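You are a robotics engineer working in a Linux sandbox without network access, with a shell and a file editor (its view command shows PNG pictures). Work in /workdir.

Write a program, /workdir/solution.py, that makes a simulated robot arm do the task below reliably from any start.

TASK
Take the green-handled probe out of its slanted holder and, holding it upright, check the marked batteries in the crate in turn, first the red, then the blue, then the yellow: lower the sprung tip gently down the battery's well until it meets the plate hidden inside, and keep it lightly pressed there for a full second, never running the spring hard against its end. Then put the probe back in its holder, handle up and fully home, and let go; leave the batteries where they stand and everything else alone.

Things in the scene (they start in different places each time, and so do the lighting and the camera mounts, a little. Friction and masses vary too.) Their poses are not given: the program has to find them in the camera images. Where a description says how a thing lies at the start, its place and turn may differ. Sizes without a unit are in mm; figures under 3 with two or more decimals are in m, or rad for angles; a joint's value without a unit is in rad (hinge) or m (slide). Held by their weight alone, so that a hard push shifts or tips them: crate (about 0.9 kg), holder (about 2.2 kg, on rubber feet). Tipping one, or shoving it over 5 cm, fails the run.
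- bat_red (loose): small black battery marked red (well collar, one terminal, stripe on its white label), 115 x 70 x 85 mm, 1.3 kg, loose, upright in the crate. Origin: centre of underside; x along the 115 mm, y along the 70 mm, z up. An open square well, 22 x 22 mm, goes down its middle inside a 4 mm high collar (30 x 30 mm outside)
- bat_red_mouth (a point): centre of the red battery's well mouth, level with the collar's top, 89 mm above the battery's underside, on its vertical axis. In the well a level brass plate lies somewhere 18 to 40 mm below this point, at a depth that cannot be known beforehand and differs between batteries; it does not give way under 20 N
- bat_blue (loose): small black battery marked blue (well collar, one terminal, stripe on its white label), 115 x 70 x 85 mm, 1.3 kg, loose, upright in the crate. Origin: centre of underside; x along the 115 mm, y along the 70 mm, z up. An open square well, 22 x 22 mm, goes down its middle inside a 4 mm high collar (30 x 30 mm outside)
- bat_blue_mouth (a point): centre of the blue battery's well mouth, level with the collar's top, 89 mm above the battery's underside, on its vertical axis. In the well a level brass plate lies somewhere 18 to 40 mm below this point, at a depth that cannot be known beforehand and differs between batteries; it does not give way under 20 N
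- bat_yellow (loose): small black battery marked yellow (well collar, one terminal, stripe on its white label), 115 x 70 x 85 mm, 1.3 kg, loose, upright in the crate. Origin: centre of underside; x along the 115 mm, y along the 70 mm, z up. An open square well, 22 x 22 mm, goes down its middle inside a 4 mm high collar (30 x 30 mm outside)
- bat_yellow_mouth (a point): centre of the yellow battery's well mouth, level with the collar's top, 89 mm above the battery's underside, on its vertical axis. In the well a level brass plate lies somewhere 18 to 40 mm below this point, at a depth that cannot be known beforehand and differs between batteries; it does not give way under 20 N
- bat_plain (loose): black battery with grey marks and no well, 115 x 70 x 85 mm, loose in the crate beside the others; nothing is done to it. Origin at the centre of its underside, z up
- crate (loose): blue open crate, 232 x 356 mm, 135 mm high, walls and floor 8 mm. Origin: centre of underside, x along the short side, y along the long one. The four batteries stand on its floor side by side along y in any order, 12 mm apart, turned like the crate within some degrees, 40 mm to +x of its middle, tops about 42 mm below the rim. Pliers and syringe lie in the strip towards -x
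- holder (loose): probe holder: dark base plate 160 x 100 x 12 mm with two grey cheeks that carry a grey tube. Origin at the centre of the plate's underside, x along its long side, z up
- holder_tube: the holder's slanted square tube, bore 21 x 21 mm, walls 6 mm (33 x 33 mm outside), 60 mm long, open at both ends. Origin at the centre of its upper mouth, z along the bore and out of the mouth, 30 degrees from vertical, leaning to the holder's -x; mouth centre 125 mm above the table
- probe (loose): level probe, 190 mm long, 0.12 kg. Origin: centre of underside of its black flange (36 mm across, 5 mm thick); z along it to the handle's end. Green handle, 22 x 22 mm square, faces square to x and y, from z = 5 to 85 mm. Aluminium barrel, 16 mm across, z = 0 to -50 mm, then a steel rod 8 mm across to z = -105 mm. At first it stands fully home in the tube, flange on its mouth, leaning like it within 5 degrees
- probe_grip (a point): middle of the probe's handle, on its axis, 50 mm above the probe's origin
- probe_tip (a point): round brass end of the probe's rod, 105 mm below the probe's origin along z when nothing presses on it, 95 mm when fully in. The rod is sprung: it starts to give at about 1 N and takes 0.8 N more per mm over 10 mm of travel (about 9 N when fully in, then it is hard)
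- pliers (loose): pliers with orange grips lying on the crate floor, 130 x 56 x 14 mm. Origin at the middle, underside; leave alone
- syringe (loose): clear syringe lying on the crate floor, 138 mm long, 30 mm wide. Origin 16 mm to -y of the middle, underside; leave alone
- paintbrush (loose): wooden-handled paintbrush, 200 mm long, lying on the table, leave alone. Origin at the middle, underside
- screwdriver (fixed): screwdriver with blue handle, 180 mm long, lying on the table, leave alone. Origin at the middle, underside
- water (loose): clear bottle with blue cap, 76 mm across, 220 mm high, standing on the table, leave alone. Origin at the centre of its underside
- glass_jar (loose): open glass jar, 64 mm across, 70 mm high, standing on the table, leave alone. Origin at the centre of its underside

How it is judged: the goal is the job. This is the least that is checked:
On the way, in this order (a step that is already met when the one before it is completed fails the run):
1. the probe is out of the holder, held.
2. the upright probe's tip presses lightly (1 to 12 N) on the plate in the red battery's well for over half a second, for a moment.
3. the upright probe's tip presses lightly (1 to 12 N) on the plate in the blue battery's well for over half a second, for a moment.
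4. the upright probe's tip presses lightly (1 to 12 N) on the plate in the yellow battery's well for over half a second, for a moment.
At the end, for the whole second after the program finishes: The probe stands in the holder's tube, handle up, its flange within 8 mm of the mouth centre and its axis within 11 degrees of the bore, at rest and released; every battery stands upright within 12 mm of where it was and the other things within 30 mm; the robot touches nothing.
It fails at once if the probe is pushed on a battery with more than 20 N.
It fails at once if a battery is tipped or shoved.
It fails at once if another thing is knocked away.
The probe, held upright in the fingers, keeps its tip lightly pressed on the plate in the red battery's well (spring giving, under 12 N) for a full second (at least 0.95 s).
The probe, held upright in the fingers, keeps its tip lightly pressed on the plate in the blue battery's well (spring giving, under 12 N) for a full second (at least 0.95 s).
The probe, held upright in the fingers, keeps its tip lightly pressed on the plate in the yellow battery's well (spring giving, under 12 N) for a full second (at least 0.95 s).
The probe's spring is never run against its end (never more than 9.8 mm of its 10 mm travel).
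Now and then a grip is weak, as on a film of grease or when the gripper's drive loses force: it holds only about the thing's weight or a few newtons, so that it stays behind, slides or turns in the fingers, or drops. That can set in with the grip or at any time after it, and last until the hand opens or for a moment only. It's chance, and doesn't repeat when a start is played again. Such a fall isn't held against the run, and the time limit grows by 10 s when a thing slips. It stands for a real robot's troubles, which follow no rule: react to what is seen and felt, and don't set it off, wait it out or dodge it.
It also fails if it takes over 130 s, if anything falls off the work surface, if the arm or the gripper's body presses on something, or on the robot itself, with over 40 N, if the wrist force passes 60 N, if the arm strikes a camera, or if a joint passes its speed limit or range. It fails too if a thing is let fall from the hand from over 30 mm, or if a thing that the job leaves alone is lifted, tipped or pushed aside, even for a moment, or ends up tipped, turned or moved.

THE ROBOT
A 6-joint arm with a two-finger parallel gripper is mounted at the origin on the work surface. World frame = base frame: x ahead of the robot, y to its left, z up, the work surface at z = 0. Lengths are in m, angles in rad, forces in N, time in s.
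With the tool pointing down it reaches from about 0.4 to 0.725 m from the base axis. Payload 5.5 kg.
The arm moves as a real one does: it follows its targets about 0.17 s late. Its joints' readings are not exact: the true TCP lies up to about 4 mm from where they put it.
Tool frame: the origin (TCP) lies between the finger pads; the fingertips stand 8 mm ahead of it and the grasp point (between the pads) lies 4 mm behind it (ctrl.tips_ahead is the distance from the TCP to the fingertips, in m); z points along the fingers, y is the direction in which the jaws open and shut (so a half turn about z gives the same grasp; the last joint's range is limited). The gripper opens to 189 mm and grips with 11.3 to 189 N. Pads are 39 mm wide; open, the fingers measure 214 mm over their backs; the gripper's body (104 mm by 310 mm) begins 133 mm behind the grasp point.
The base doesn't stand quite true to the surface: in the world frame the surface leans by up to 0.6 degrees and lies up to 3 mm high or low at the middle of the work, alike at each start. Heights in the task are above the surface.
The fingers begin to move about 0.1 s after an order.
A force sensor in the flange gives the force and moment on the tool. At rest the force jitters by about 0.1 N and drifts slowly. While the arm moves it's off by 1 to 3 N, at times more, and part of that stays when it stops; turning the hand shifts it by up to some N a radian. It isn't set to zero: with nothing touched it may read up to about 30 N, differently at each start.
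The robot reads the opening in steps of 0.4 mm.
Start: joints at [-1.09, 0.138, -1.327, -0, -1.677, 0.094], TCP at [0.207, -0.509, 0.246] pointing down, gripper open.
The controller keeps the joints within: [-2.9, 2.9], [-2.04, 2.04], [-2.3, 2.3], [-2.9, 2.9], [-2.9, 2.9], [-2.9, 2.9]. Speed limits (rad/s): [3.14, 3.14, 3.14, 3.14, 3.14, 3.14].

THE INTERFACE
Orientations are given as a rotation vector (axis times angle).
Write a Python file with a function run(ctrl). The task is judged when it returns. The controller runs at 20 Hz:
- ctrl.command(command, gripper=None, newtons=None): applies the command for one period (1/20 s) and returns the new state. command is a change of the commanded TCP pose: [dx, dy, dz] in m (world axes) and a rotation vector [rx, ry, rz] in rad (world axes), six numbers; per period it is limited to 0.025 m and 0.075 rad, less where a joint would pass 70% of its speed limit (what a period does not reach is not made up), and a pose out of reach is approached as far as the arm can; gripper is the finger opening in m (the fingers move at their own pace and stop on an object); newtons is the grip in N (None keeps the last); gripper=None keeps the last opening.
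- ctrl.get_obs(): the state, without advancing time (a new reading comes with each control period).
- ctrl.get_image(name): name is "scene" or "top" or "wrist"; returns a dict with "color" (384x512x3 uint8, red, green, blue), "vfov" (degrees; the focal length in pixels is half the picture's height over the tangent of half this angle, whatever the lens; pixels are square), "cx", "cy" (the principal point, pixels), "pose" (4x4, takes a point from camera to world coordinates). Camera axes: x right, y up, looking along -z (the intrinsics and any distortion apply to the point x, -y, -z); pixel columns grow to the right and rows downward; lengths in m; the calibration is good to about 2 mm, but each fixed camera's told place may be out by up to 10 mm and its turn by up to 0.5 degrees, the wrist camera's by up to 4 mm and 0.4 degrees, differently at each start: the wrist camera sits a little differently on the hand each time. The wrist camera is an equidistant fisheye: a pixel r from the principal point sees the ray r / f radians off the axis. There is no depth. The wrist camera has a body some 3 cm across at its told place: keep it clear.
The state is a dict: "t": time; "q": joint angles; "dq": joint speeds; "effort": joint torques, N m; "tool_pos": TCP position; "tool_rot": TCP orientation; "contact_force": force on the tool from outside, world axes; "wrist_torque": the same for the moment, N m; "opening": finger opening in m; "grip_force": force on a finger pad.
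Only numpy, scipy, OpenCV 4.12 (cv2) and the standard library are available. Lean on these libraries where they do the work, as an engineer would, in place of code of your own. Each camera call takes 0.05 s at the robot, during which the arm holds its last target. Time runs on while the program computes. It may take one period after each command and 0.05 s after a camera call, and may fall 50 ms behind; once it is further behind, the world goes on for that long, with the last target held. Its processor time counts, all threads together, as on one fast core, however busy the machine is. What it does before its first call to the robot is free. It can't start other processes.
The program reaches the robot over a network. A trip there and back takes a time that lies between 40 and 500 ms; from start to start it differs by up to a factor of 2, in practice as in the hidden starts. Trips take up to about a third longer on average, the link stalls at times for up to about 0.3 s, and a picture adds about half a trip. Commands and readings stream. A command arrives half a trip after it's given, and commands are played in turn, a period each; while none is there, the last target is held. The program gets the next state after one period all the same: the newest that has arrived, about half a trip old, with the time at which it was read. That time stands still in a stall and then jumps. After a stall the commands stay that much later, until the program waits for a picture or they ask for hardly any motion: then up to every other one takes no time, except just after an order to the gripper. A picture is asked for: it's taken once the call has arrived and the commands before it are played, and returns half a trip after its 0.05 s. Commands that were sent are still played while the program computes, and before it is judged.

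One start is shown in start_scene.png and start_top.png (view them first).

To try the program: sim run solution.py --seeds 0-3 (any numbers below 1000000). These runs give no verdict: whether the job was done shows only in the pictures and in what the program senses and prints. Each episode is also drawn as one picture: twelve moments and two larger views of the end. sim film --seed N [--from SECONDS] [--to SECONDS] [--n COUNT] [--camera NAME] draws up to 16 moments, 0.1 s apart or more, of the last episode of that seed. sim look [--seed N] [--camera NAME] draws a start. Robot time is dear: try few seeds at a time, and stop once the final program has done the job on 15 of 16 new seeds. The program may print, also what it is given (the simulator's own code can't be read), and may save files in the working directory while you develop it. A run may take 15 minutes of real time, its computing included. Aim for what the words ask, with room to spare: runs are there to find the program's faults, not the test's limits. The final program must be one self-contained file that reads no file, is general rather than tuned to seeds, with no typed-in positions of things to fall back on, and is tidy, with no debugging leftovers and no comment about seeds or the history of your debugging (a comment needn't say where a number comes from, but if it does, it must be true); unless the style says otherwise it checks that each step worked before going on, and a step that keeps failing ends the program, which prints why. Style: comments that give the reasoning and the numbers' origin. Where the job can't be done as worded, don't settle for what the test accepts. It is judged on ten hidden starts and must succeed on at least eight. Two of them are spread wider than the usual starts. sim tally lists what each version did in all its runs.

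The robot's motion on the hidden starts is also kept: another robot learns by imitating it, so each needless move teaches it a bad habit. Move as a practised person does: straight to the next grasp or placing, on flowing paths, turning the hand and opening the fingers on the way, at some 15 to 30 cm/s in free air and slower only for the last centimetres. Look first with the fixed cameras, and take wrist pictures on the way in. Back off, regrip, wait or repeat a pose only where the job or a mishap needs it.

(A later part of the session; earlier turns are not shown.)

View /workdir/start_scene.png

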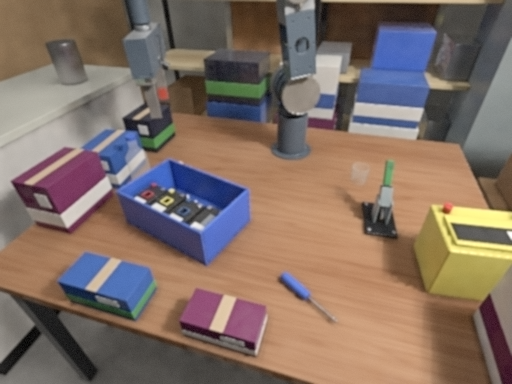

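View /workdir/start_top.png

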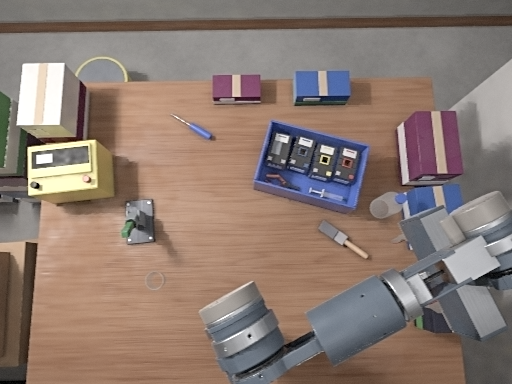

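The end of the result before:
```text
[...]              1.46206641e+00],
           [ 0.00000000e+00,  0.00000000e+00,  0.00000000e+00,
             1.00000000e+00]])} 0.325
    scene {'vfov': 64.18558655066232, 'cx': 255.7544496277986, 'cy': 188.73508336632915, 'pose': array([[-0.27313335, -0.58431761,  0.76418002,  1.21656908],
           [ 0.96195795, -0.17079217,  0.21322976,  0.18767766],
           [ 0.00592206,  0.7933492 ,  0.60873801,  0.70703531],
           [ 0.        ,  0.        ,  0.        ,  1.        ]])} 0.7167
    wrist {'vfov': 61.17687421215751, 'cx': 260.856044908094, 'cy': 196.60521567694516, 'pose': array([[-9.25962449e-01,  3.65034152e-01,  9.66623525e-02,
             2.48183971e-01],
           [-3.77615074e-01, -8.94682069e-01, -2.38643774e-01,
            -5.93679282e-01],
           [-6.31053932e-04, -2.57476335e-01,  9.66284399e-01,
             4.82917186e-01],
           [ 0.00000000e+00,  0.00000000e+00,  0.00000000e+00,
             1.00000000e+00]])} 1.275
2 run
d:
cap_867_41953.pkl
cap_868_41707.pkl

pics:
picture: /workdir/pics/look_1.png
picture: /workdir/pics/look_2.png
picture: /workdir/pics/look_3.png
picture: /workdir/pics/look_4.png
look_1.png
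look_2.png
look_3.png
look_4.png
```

```bash
cd /workdir; sim look --seed 2 --camera top;  python3 -c "
import cv2,glob,pickle,numpy as np
for f in sorted(glob.glob('pics/*')): print(f,cv2.imread(f).shape)
rows=[]
for f in sorted(glob.glob('d/cap*')):
    D=pickle.load(open(f,'rb')); rows.append(np.hstack([D[n]['color'][...,::-1] for n in ['top','scene','wrist']]))
cv2.imwrite('v.png',np.vstack(rows))
"
```

View /workdir/v.png

View /workdir/pics/look_1.png

```text
picture: /workdir/pics/look_5.png
pics/look_1.png (384, 512, 3)
pics/look_2.png (384, 512, 3)
pics/look_3.png (384, 512, 3)
pics/look_4.png (384, 512, 3)
pics/look_5.png (384, 512, 3)
```

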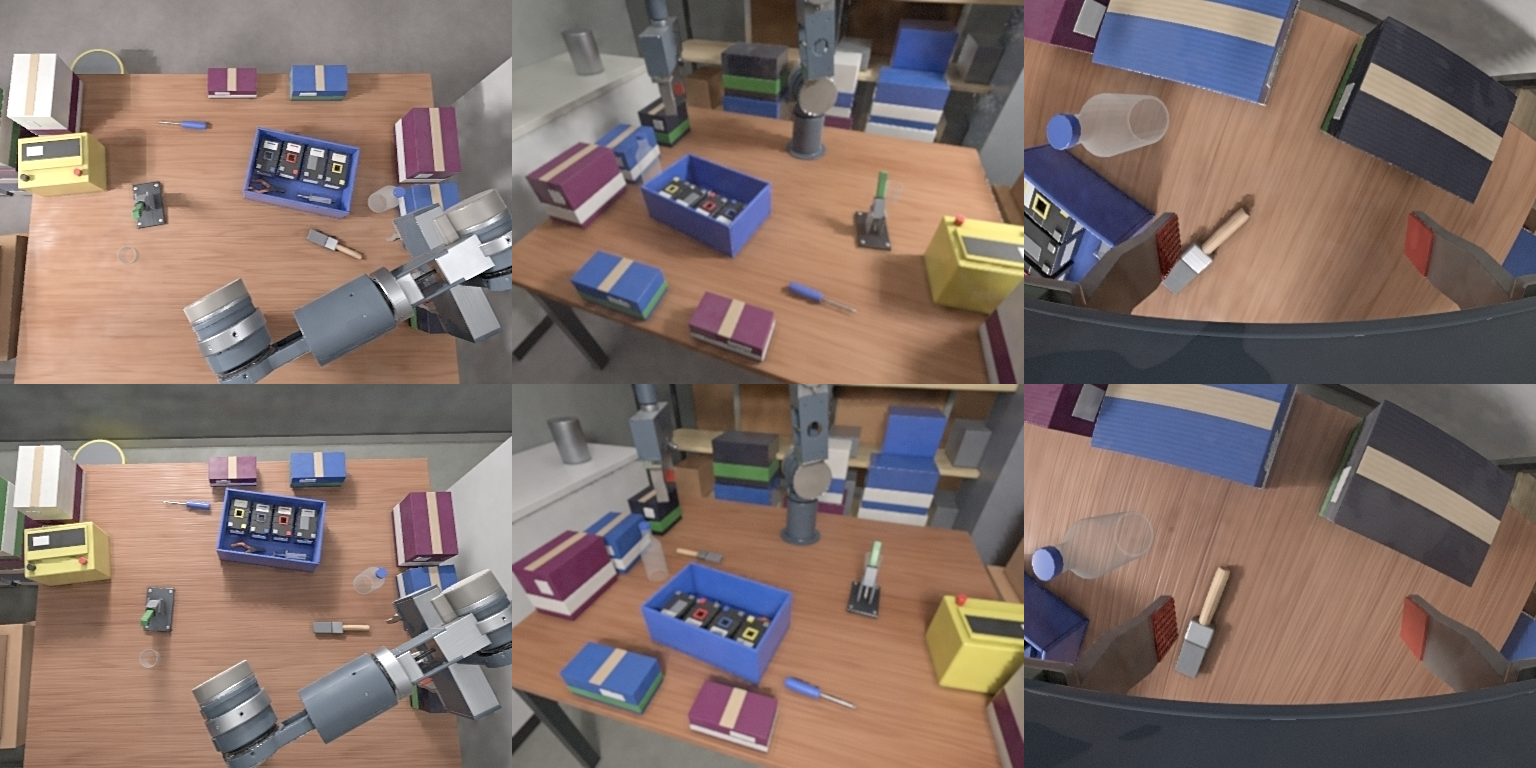

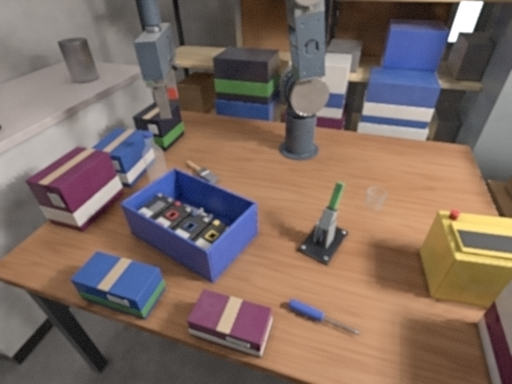

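```bash
cd /workdir; rm pics/*; for s in $(seq 2 13); do sim look --seed $s --camera top; done >/dev/null; ls pics; python3 -c "
import cv2,glob,pickle,numpy as np
fs=sorted(glob.glob('pics/*'),key=lambda f:int(f.split('_')[1][:-4]))
I=[cv2.imread(f) for f in fs]
cv2.imwrite('v.png',np.vstack([np.hstack(I[i:i+4]) for i in range(0,12,4)]))
D=pickle.load(open(sorted(glob.glob('d/cap*'))[0],'rb'))
t=D['top']['color'][...,::-1];s=D['scene']['color'][...,::-1]
up=lambda a,k:cv2.resize(a,None,fx=k,fy=k,interpolation=cv2.INTER_CUBIC)
cv2.imwrite('v2.png',np.vstack([np.hstack([up(t[120:230,235:365],6),up(t[150:260,90:220],6)]),np.hstack([up(s[150:260,130:260],6),up(s[160:270,300:430],6)])]))
from scipy.spatial.transform import Rotation as R
o=D['obs'];T=np.eye(4);T[:3,:3]=R.from_rotvec(o['tool_rot']).as_matrix();T[:3,3]=o['tool_pos']
print(np.round(T,4));print(np.round(np.linalg.inv(T)@D['wrist']['pose'],4))
"
```

View /workdir/v.png

View /workdir/v2.png

```text
look_10.png
look_11.png
look_12.png
look_13.png
look_14.png
look_15.png
look_16.png
look_17.png
look_6.png
look_7.png
look_8.png
look_9.png
[[ 3.772e-01 -9.261e-01 -3.000e-04  2.075e-01]
 [-9.261e-01 -3.772e-01  8.000e-04 -5.092e-01]
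 [-9.000e-04 -0.000e+00 -1.000e+00  2.460e-01]
 [ 0.000e+00  0.000e+00  0.000e+00  1.000e+00]]
[[ 4.000e-04  9.665e-01  2.566e-01  9.340e-02]
 [ 1.000e+00 -6.000e-04  5.000e-04 -5.900e-03]
 [ 6.000e-04  2.566e-01 -9.665e-01 -2.370e-01]
 [ 0.000e+00  0.000e+00  0.000e+00  1.000e+00]]
```

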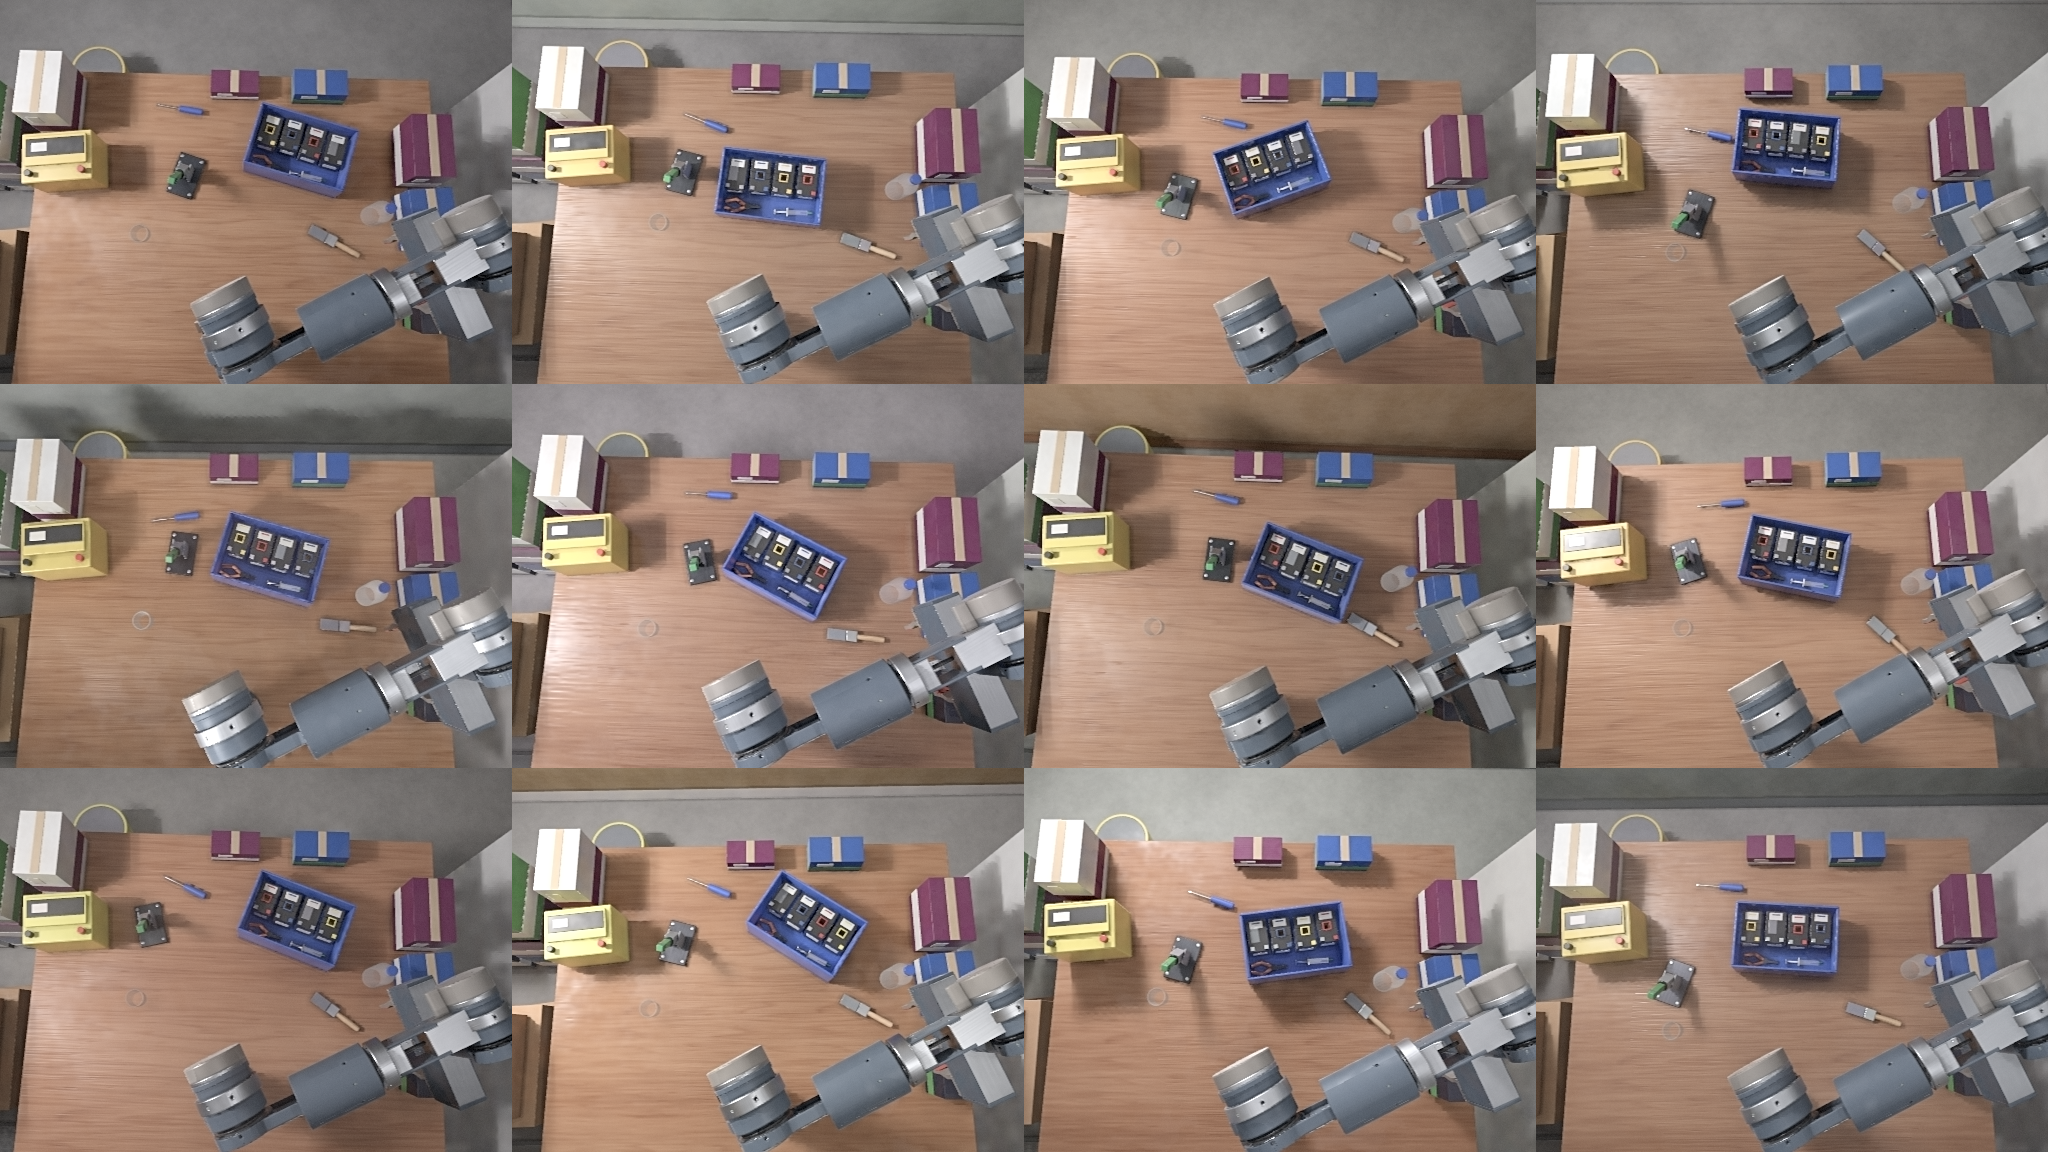

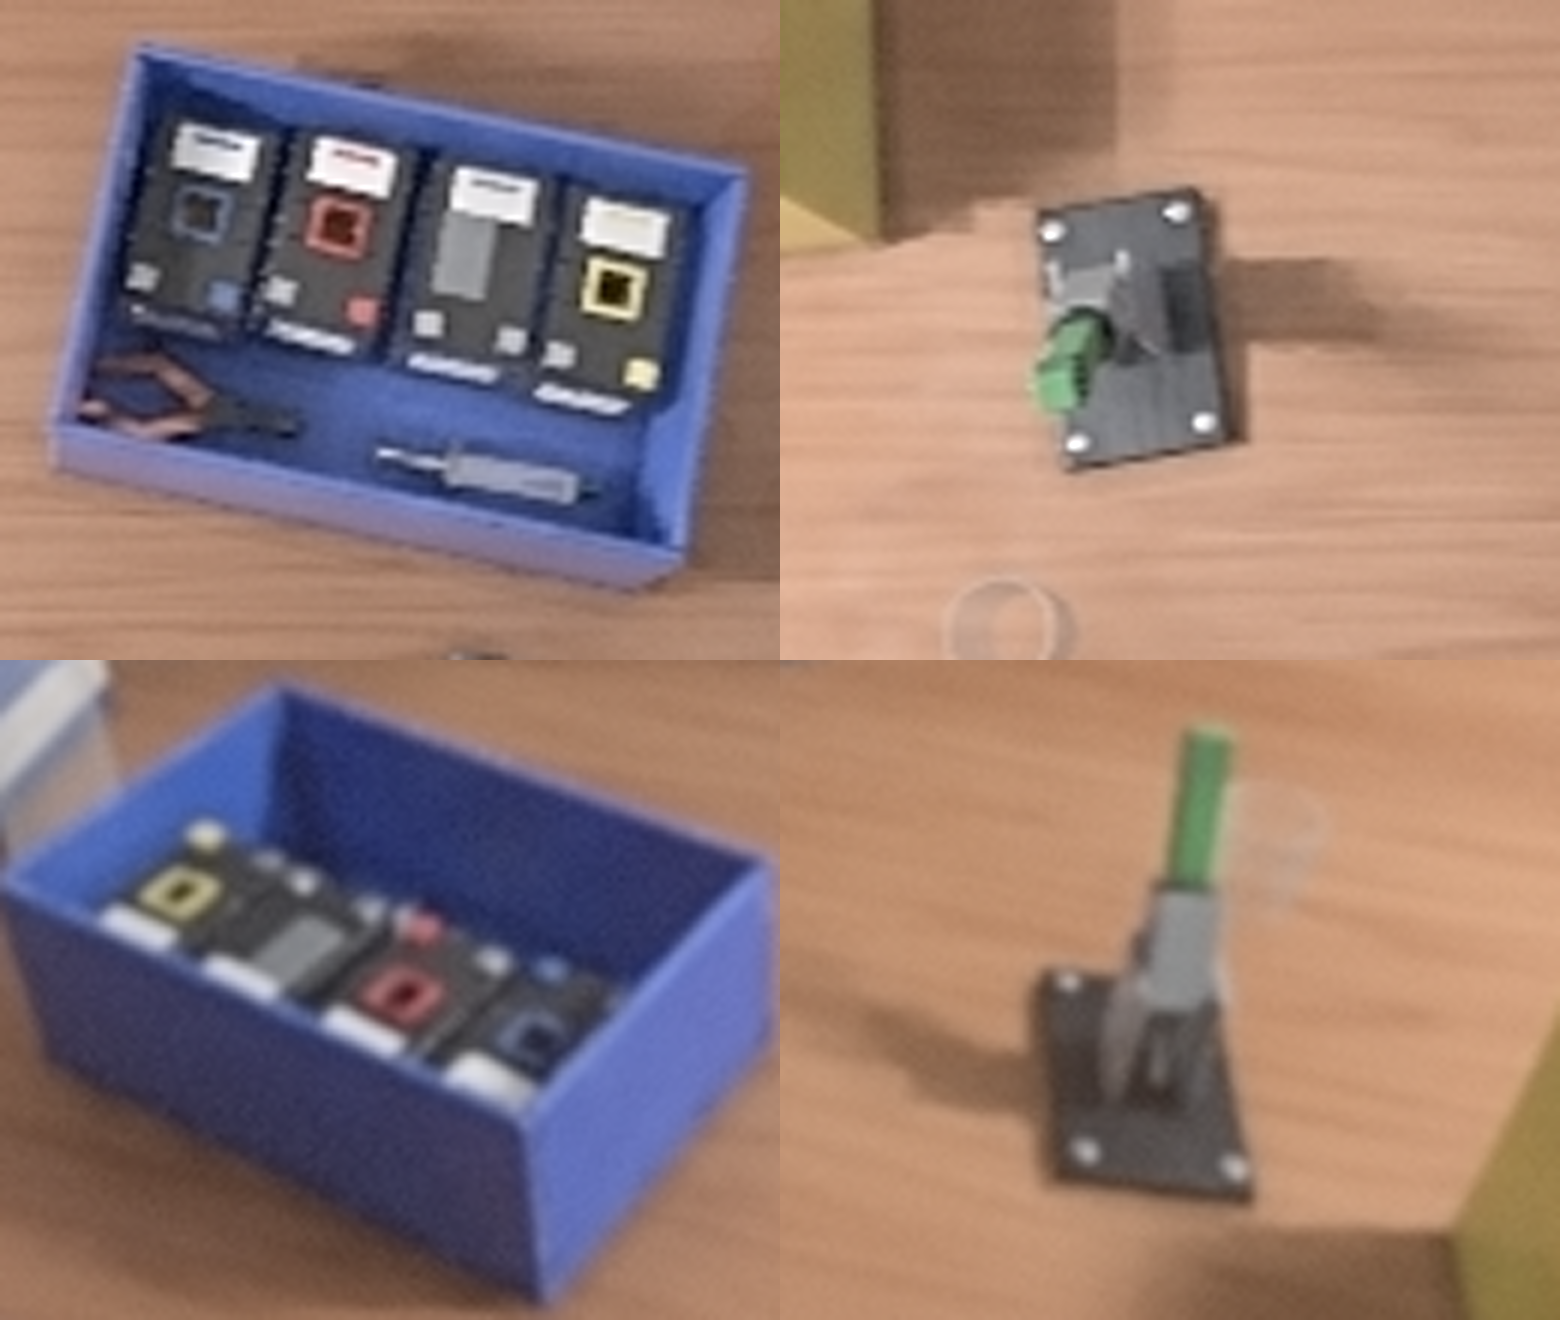

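```bash
cd /workdir; mkdir -p looks; for s in $(seq 2 13); do cp pics/look_$((s+4)).png looks/top_$s.png; done; for s in $(seq 14 41); do f=$(sim look --seed $s --camera top | cut -d' ' -f2); mv $f looks/top_$s.png; done
cat > t1.py <<'E'
import cv2,glob,pickle,numpy as np
def proj(im,P):
    T=im['pose'];c=(P-T[:3,3])@T[:3,:3];f=192/np.tan(np.radians(im['vfov'])/2)
    return np.stack([im['cx']+f*c[...,0]/-c[...,2],im['cy']+f*c[...,1]/c[...,2]],-1)
out=[]
for f in sorted(glob.glob('d/cap*')):
    im=pickle.load(open(f,'rb'))['top']
    X,Y=np.meshgrid(np.arange(0.9,0.2,-0.001),np.arange(0.6,-0.6,-0.001),indexing='ij')
    uv=proj(im,np.stack([X,Y,0*X+0.097],-1)).astype(np.float32)
    r=cv2.remap(im['color'],uv[...,0],uv[...,1],cv2.INTER_CUBIC)[...,::-1].copy()
    r[::100]=0;r[:,::100]=0
    out.append(r)
cv2.imwrite('v.png',np.vstack(out))
I=[cv2.imread(f'looks/top_{s}.png')[60:280,100:420] for s in range(14,42)]
cv2.imwrite('v2.png',np.vstack([np.hstack(I[i:i+4]) for i in range(0,28,4)]))
E
python3 t1.py
```

View /workdir/v.png

View /workdir/v2.png

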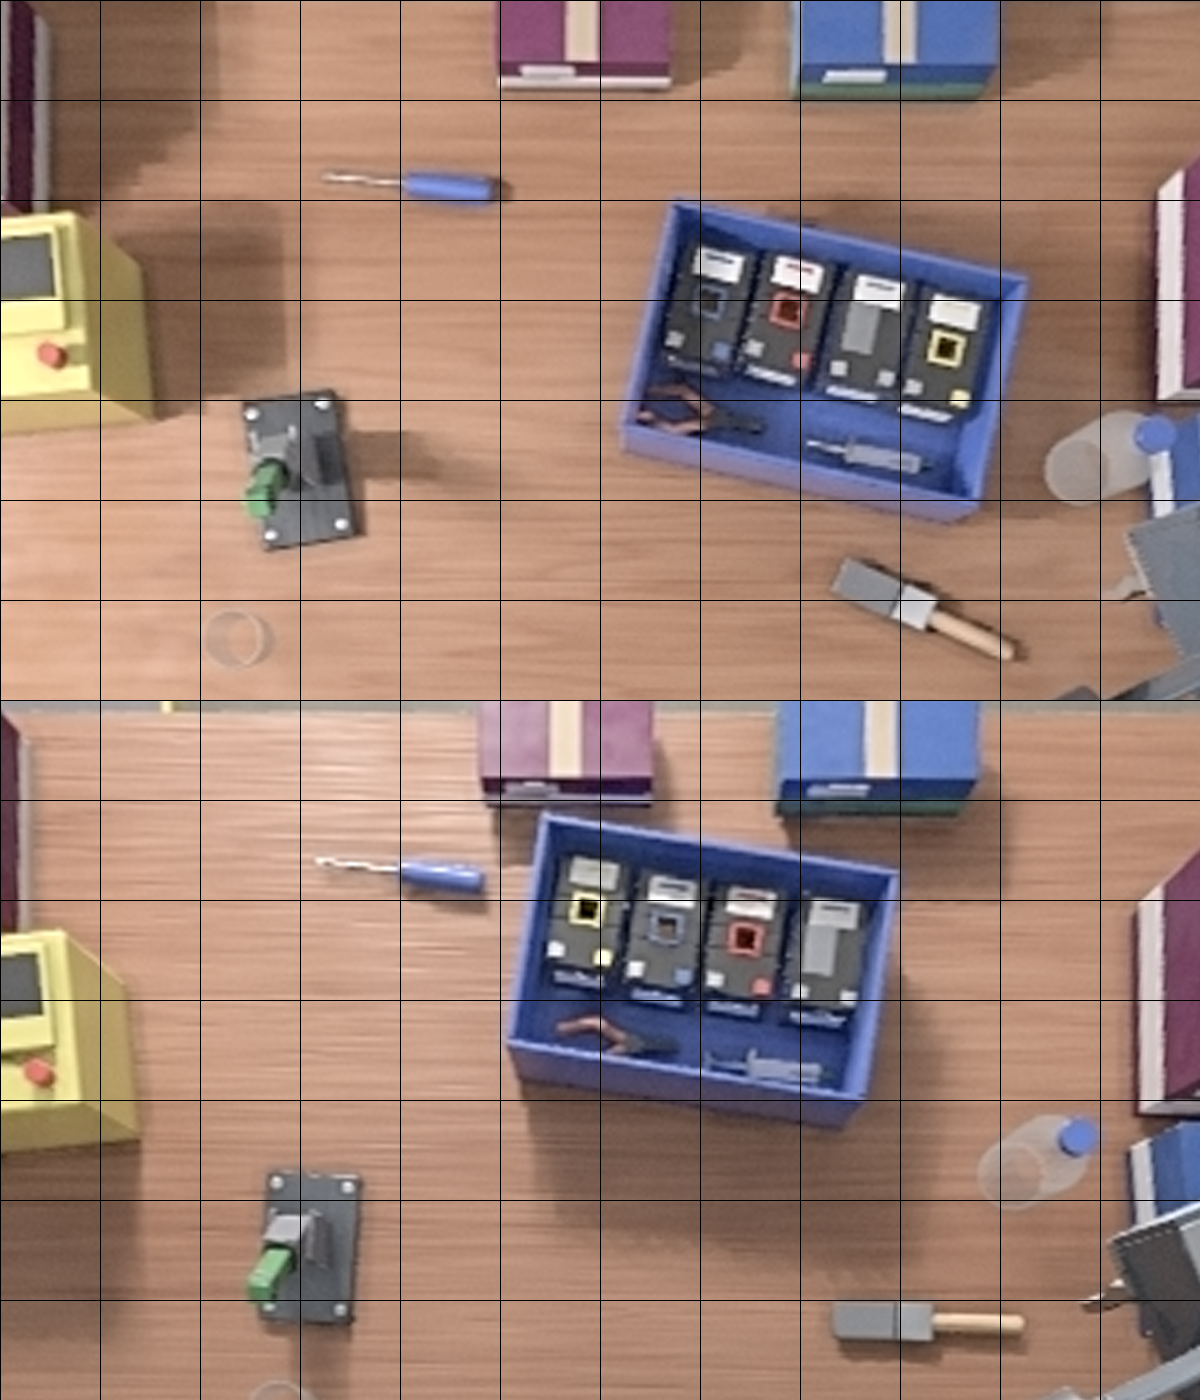

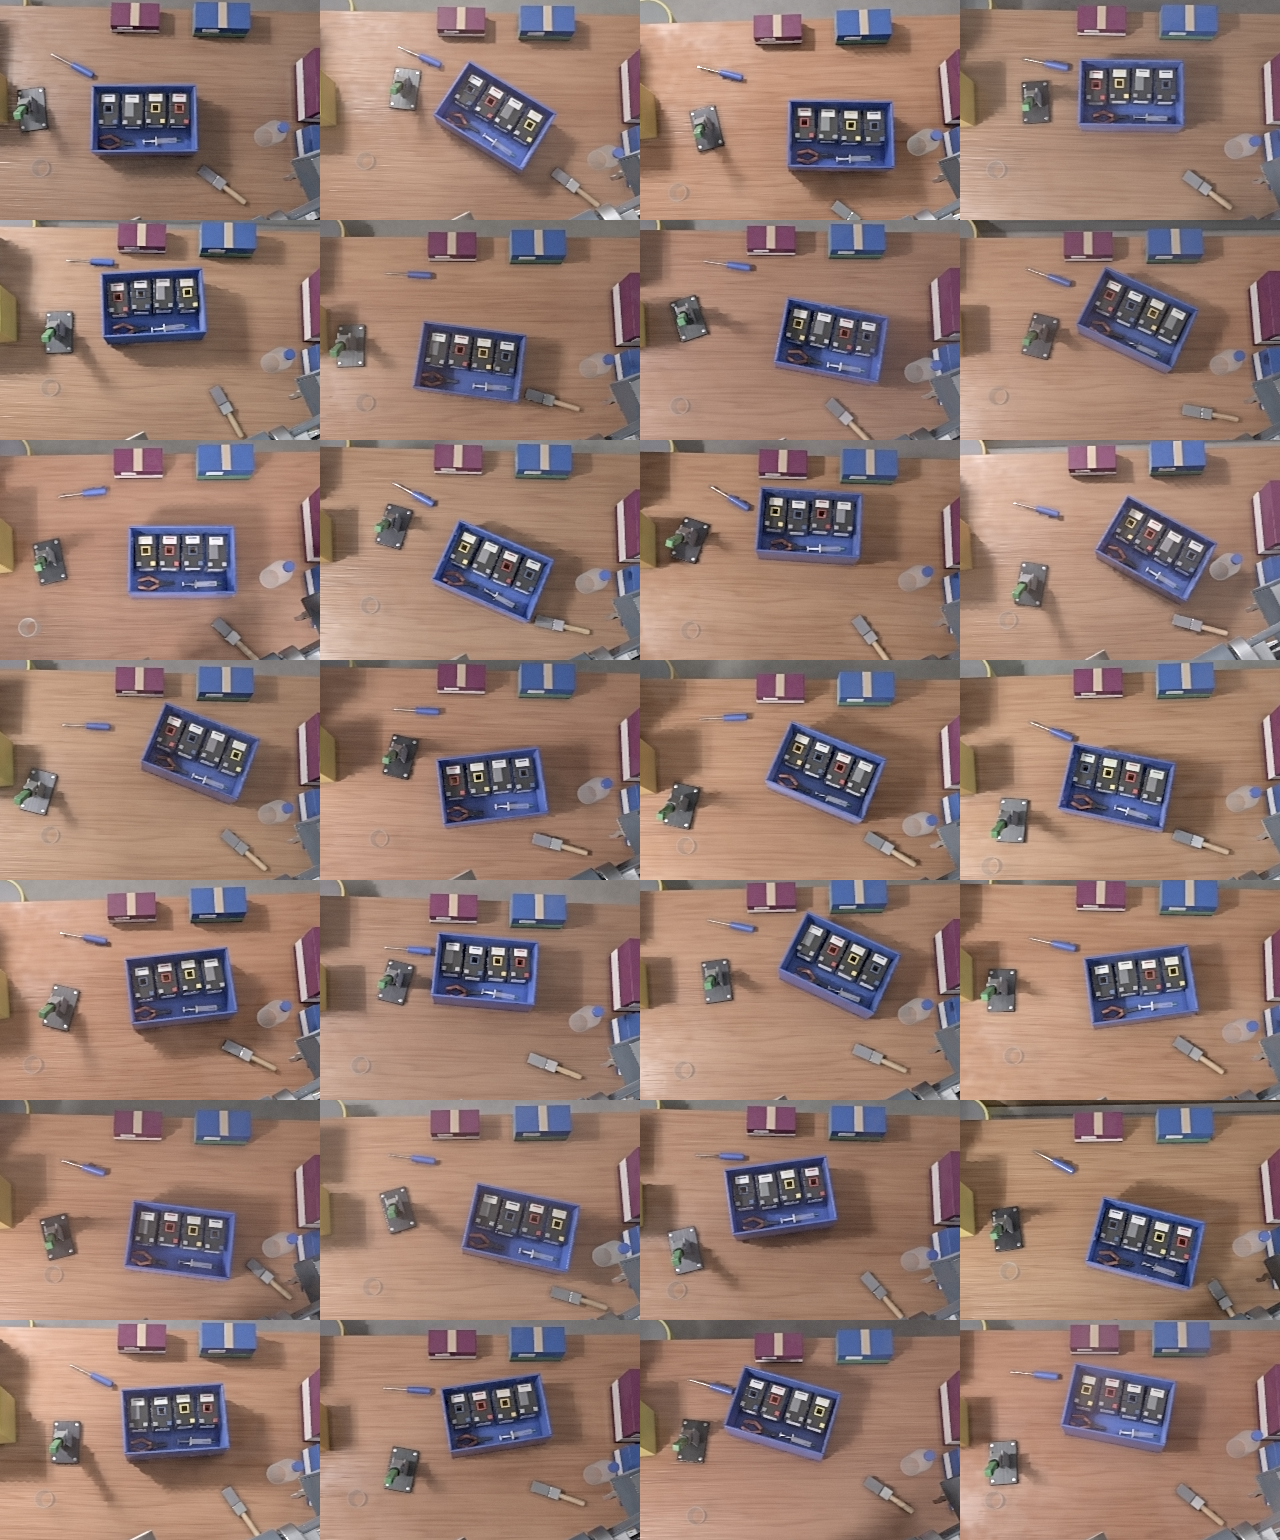

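```bash
cd /workdir; cat > ex1.py <<'E'
import numpy as np, pickle
from scipy.spatial.transform import Rotation as Rot, Slerp
def tool(yaw,tilt=0):
    return Rot.from_euler('z',yaw)*Rot.from_euler('y',-tilt)*Rot.from_euler('x',np.pi)
def run(ctrl):
    L=[];I=[]
    o=ctrl.get_obs();S={'p':o['tool_pos'].copy(),'R':Rot.from_rotvec(o['tool_rot'])}
    def step(p,R,**k):
        o=ctrl.command(np.r_[p-S['p'],(R*S['R'].inv()).as_rotvec()],**k);S['p']=p;S['R']=R
        L.append(dict(o,cp=p,cr=R.as_rotvec()));return o
    def go(p,R,T,polar=False,**k):
        p0=S['p'];p=np.array(p);sl=Slerp([0,1],Rot.concatenate([S['R'],R]));n=int(T*20)
        for i in range(1,n+1):
            u=i/n;s=u*u*(3-2*u);q=p0+(p-p0)*s
            if polar:
                a=np.interp(s,[0,1],[np.arctan2(p0[1],p0[0]),np.arctan2(p[1],p[0])]);r=np.interp(s,[0,1],[np.hypot(*p0[:2]),np.hypot(*p[:2])])
                q=np.array([r*np.cos(a),r*np.sin(a),p0[2]+(p[2]-p0[2])*min(1,3*s)])
            step(q,sl(s),**k)
    def wait(T,**k):
        for i in range(int(T*20)):step(S['p'],S['R'],**k)
    def pic(n='wrist'):
        im=ctrl.get_image(n);o=ctrl.get_obs();I.append(dict(im,obs=o,name=n,cp=S['p'],cr=S['R'].as_rotvec()));print(len(I)-1,o['t'],np.round(o['q'],2),np.round((o['tool_pos']-S['p'])*1e3,1))
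    pic('top');pic('scene')
    go([.55,-.2,.31],tool(-.2),2.5,True,gripper=.06);pic();wait(.6);pic()
    yaw=np.radians(8.4);R=tool(yaw,np.radians(30));z=R.apply([0,0,1])
    g=np.array([.4425,.323,0])+Rot.from_euler('z',yaw).apply([-.015,0,.125])-z*.05
    go(g-z*.14,R,3.5,True);pic();wait(.6);pic();pic('top');pic('scene')
    go(g-z*.07,R,1);wait(.6);pic()
    go(g-z*.12,R,1);go(g-z*.12,tool(yaw),1.5);wait(.6);pic()
    go([.58,-.19,.27],tool(-.2),3,True);wait(1);pic()
    go([.58,-.19,.24],tool(-.2),3);wait(1);go([.58,-.19,.21],tool(-.2),1);wait(2)
    go([.58,-.19,.3],tool(-.2),1);go([.5,-.1,.35],tool(.5,.4)*Rot.from_euler('x',.4),2);wait(1)
    pickle.dump((L,I),open('d/ex1.pkl','wb'))
E
sim run ex1.py --seeds 0; python3 -c "
import pickle,cv2,numpy as np
L,I=pickle.load(open('d/ex1.pkl','rb'))
A=[I[i]['color'][...,::-1] for i in [2,3,4,5,6,7,8,9,10]]
cv2.imwrite('v.png',np.vstack([np.hstack(A[i:i+3]) for i in (0,3,6)]))"
```

View /workdir/v.png

```text
seed 0: ran (33.93 s)
  peaks (forces smoothed over 0.04 s; joint_speed as a share of its limit): {'wrist_N': 3.18, 'joint_speed': 0.25}
  printed:
    0 0.325 [-1.09  0.14 -1.33  0.   -1.68  0.09] [-0.  0. -0.]
    1 0.7917 [-1.09  0.14 -1.33  0.   -1.68  0.09] [ 0.  0. -0.]
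    2 3.7917 [-0.26  0.27 -1.04  0.   -1.83 -0.06] [-0.5 -1.3  0.5]
    3 4.925 [-0.26  0.27 -1.04  0.   -1.83 -0.06] [ 0.  -0.1  0.4]
    4 8.9417 [ 1.36 -0.58 -2.03 -0.49 -1.5   1.2 ] [-0.2  0.5  0.1]
    5 10.1 [ 1.37 -0.58 -2.03 -0.49 -1.51  1.2 ] [ 0.  -0.1  0.5]
    6 10.5833 [ 1.37 -0.58 -2.03 -0.49 -1.51  1.2 ] [ 0.  -0.1  0.5]
    7 11.0917 [ 1.37 -0.58 -2.03 -0.49 -1.51  1.2 ] [ 0.  -0.1  0.5]
    8 13.175 [ 1.26 -0.55 -2.13 -0.48 -1.34  1.17] [ 0.  -0.1  0.4]
    9 16.85 [ 0.84 -0.09 -1.51 -0.   -1.73  0.7 ] [ 0.  -0.2  0.4]
    10 21.3333 [-0.23  0.32 -1.07  0.   -1.76 -0.03] [0.1 0.  0.4]
seed 0 drawn, picture: /workdir/pics/film_3_0.png
1 run
```

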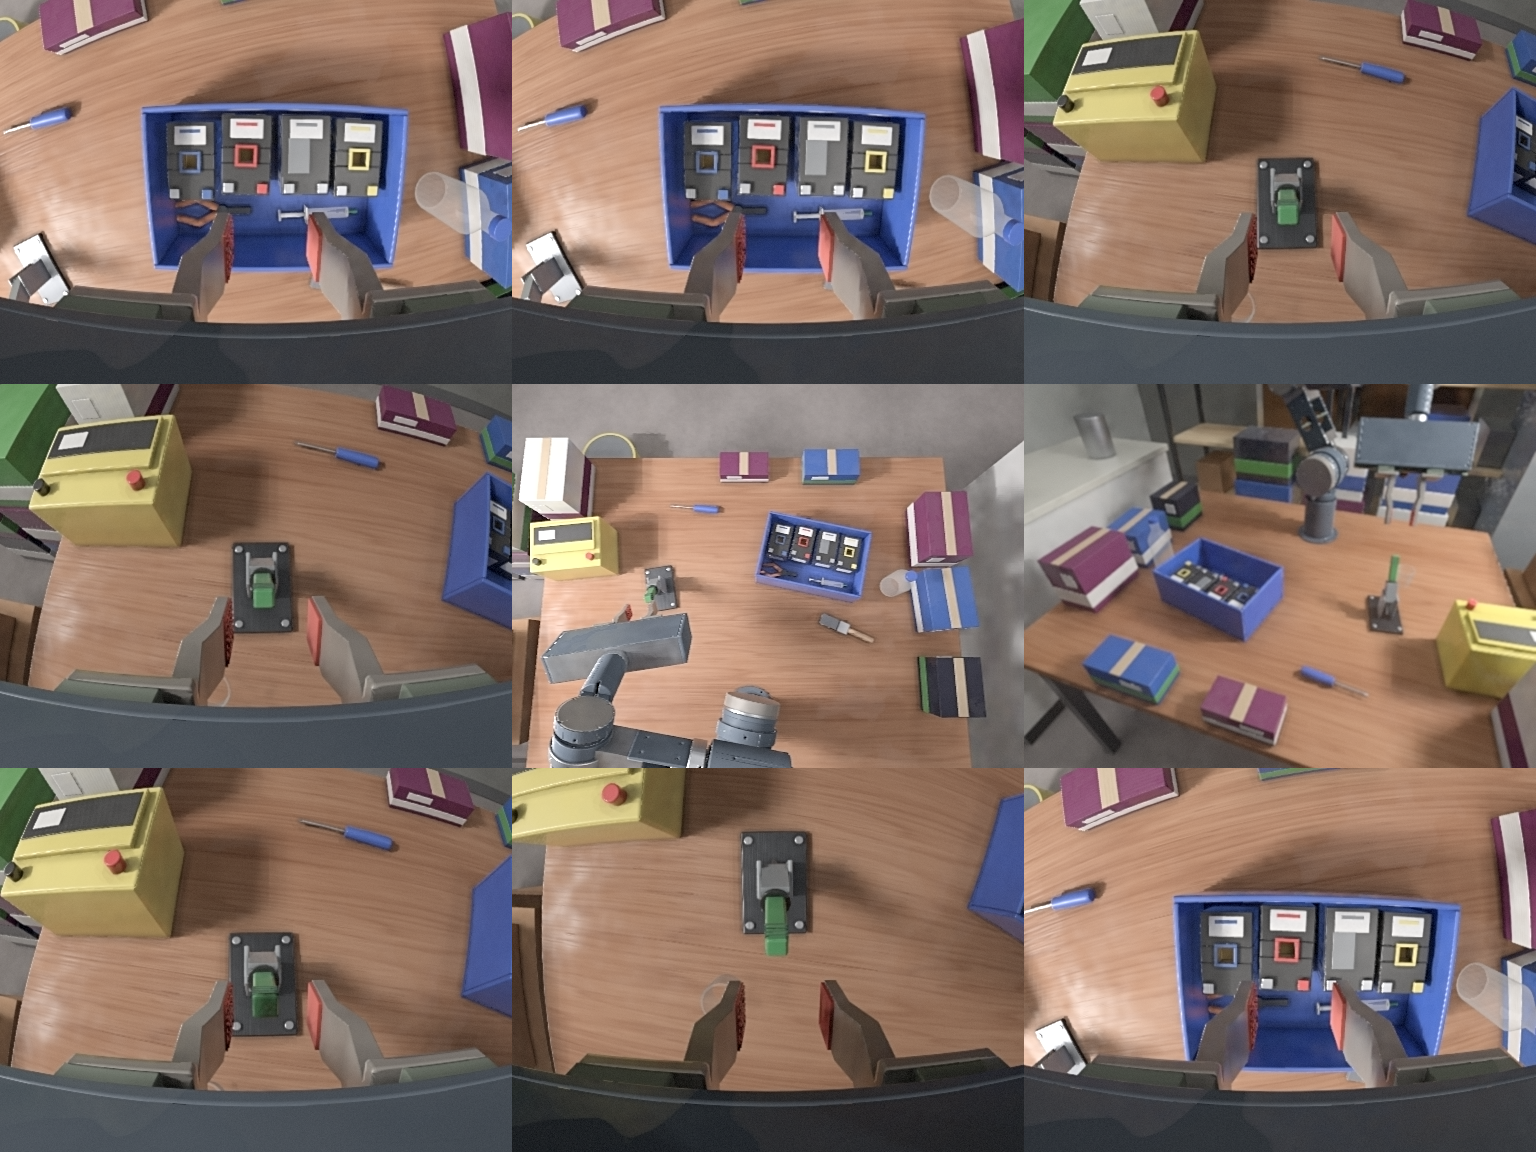

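```bash
cd /workdir; cat > plot.py <<'E'
import numpy as np,cv2
def plot(panels,fn='v.png',W=1500,H=260):
    out=[]
    for title,x,ys in panels:
        im=np.full((H,W,3),255,np.uint8);ys=np.array(ys,float).reshape(len(x),-1);x=np.array(x,float)
        lo,hi=np.nanmin(ys),np.nanmax(ys);hi+=1e-9
        X=lambda v:(60+(v-x.min())/(np.ptp(x)+1e-9)*(W-70));Y=lambda v:H-20-(v-lo)/(hi-lo)*(H-40)
        def ticks(a,b,n):
            s=10**np.floor(np.log10((b-a)/n));s*=min([k for k in(1,2,5,10) if (b-a)/(k*s)<=n]);return np.arange(np.ceil(a/s)*s,b,s)
        for v in ticks(lo,hi,8):cv2.line(im,(60,int(Y(v))),(W,int(Y(v))),(220,)*3);cv2.putText(im,'%.4g'%v,(2,int(Y(v))),0,.4,(0,0,0))
        for v in ticks(x.min(),x.max(),30):cv2.line(im,(int(X(v)),0),(int(X(v)),H-20),(220,)*3);cv2.putText(im,'%.4g'%v,(int(X(v)),H-5),0,.4,(0,0,0))
        for k in range(ys.shape[1]):cv2.polylines(im,[np.c_[X(x),Y(ys[:,k])].astype(np.int32)],False,[(0,0,220),(0,160,0),(220,0,0),(0,0,0),(200,0,200),(0,180,200)][k],1,cv2.LINE_AA)
        cv2.putText(im,title,(70,14),0,.5,(0,0,0));out.append(im)
    cv2.imwrite(fn,np.vstack(out))
E
cat > t2.py <<'E'
import pickle,numpy as np
from plot import plot
from scipy.spatial.transform import Rotation as Rot
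from scipy.optimize import least_squares
np.set_printoptions(precision=4,suppress=True)
L,I=pickle.load(open('d/ex1.pkl','rb'))
for a,b in[(2,3),(4,5)]:
    print(I[a]['pose'][:3,3]-I[b]['pose'][:3,3],Rot.from_matrix(I[a]['pose'][:3,:3]@I[b]['pose'][:3,:3].T).as_rotvec(),I[a]['obs']['tool_pos']-I[b]['obs']['tool_pos'])
for im in I:
  if im['name']=='wrist':
    o=im['obs'];T=np.eye(4);T[:3,:3]=Rot.from_rotvec(o['tool_rot']).as_matrix();T[:3,3]=o['tool_pos'];M=np.linalg.inv(T)@im['pose'];print(M[:3,3],Rot.from_matrix(M[:3,:3]).as_rotvec())
g=lambda k:np.array([l[k] for l in L])
t=g('t');q=g('q');P=g('tool_pos');R=Rot.from_rotvec(g('tool_rot'))
plot([('F',t,g('contact_force')-L[0]['contact_force']),('pos',t,P),('err',t,(P-g('cp'))*1e3),('dt',t[1:],np.diff(t)),('M',t,g('wrist_torque'))])
import itertools
for sg in itertools.product([1,-1],repeat=5):
    E=Rot.from_euler
    Rs=[E('z',q[:,0])];
    for ax,k in zip('yyzyz',range(1,6)):Rs.append(Rs[-1]*E(ax,sg[k-1]*q[:,k]))
    d=(Rs[-1].inv()*R);sp=(d*d[0].inv()).magnitude().max()
    if sp<.05:
        print(sg,sp,d[0].as_rotvec())
        A=np.concatenate([np.broadcast_to(np.eye(3)[:,2:],(len(q),3,1)),Rs[0].as_matrix()[:,:,:2],Rs[1].as_matrix()[:,:,[0,2]],Rs[2].as_matrix()[:,:,[0,2]],Rs[3].as_matrix()[:,:,:2],Rs[4].as_matrix()[:,:,:1],Rs[5].as_matrix()],2)
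        x=np.linalg.lstsq(A.reshape(-1,A.shape[2]),P.ravel(),rcond=None)[0];print(x,np.abs(A@x-P).max())
E
python3 t2.py
```

View /workdir/v.png

```text
[-0.0032 -0.0077  0.0002] [-0.0001 -0.0003 -0.0142] [-0.0005 -0.0012  0.0001]
[ 0.0034 -0.001  -0.0004] [0.0042 0.007  0.0004] [-0.0002  0.0007 -0.0004]
[ 0.0921  0.0008 -0.2371] [2.0724 2.0955 0.2739]
[ 0.0934 -0.0058 -0.237 ] [2.0838 2.0827 0.2724]
[ 0.0958 -0.0043 -0.2355] [2.0806 2.0832 0.2796]
[ 0.0934 -0.0059 -0.237 ] [2.0838 2.0827 0.2724]
[ 0.0934 -0.0059 -0.237 ] [2.0838 2.0828 0.2724]
[ 0.0934 -0.0059 -0.2371] [2.084  2.0828 0.2723]
[ 0.0934 -0.0059 -0.237 ] [2.0838 2.0827 0.2724]
(1, -1, 1, -1, 1) 1.6120497819731788e-15 [-0.     -0.     -3.1416]
[ 0.2933 -0.      0.0124 -0.      0.3725  0.      0.4994 -0.     -0.0638
  0.     -0.     -0.      0.4685] 1.3322676295501878e-15
```

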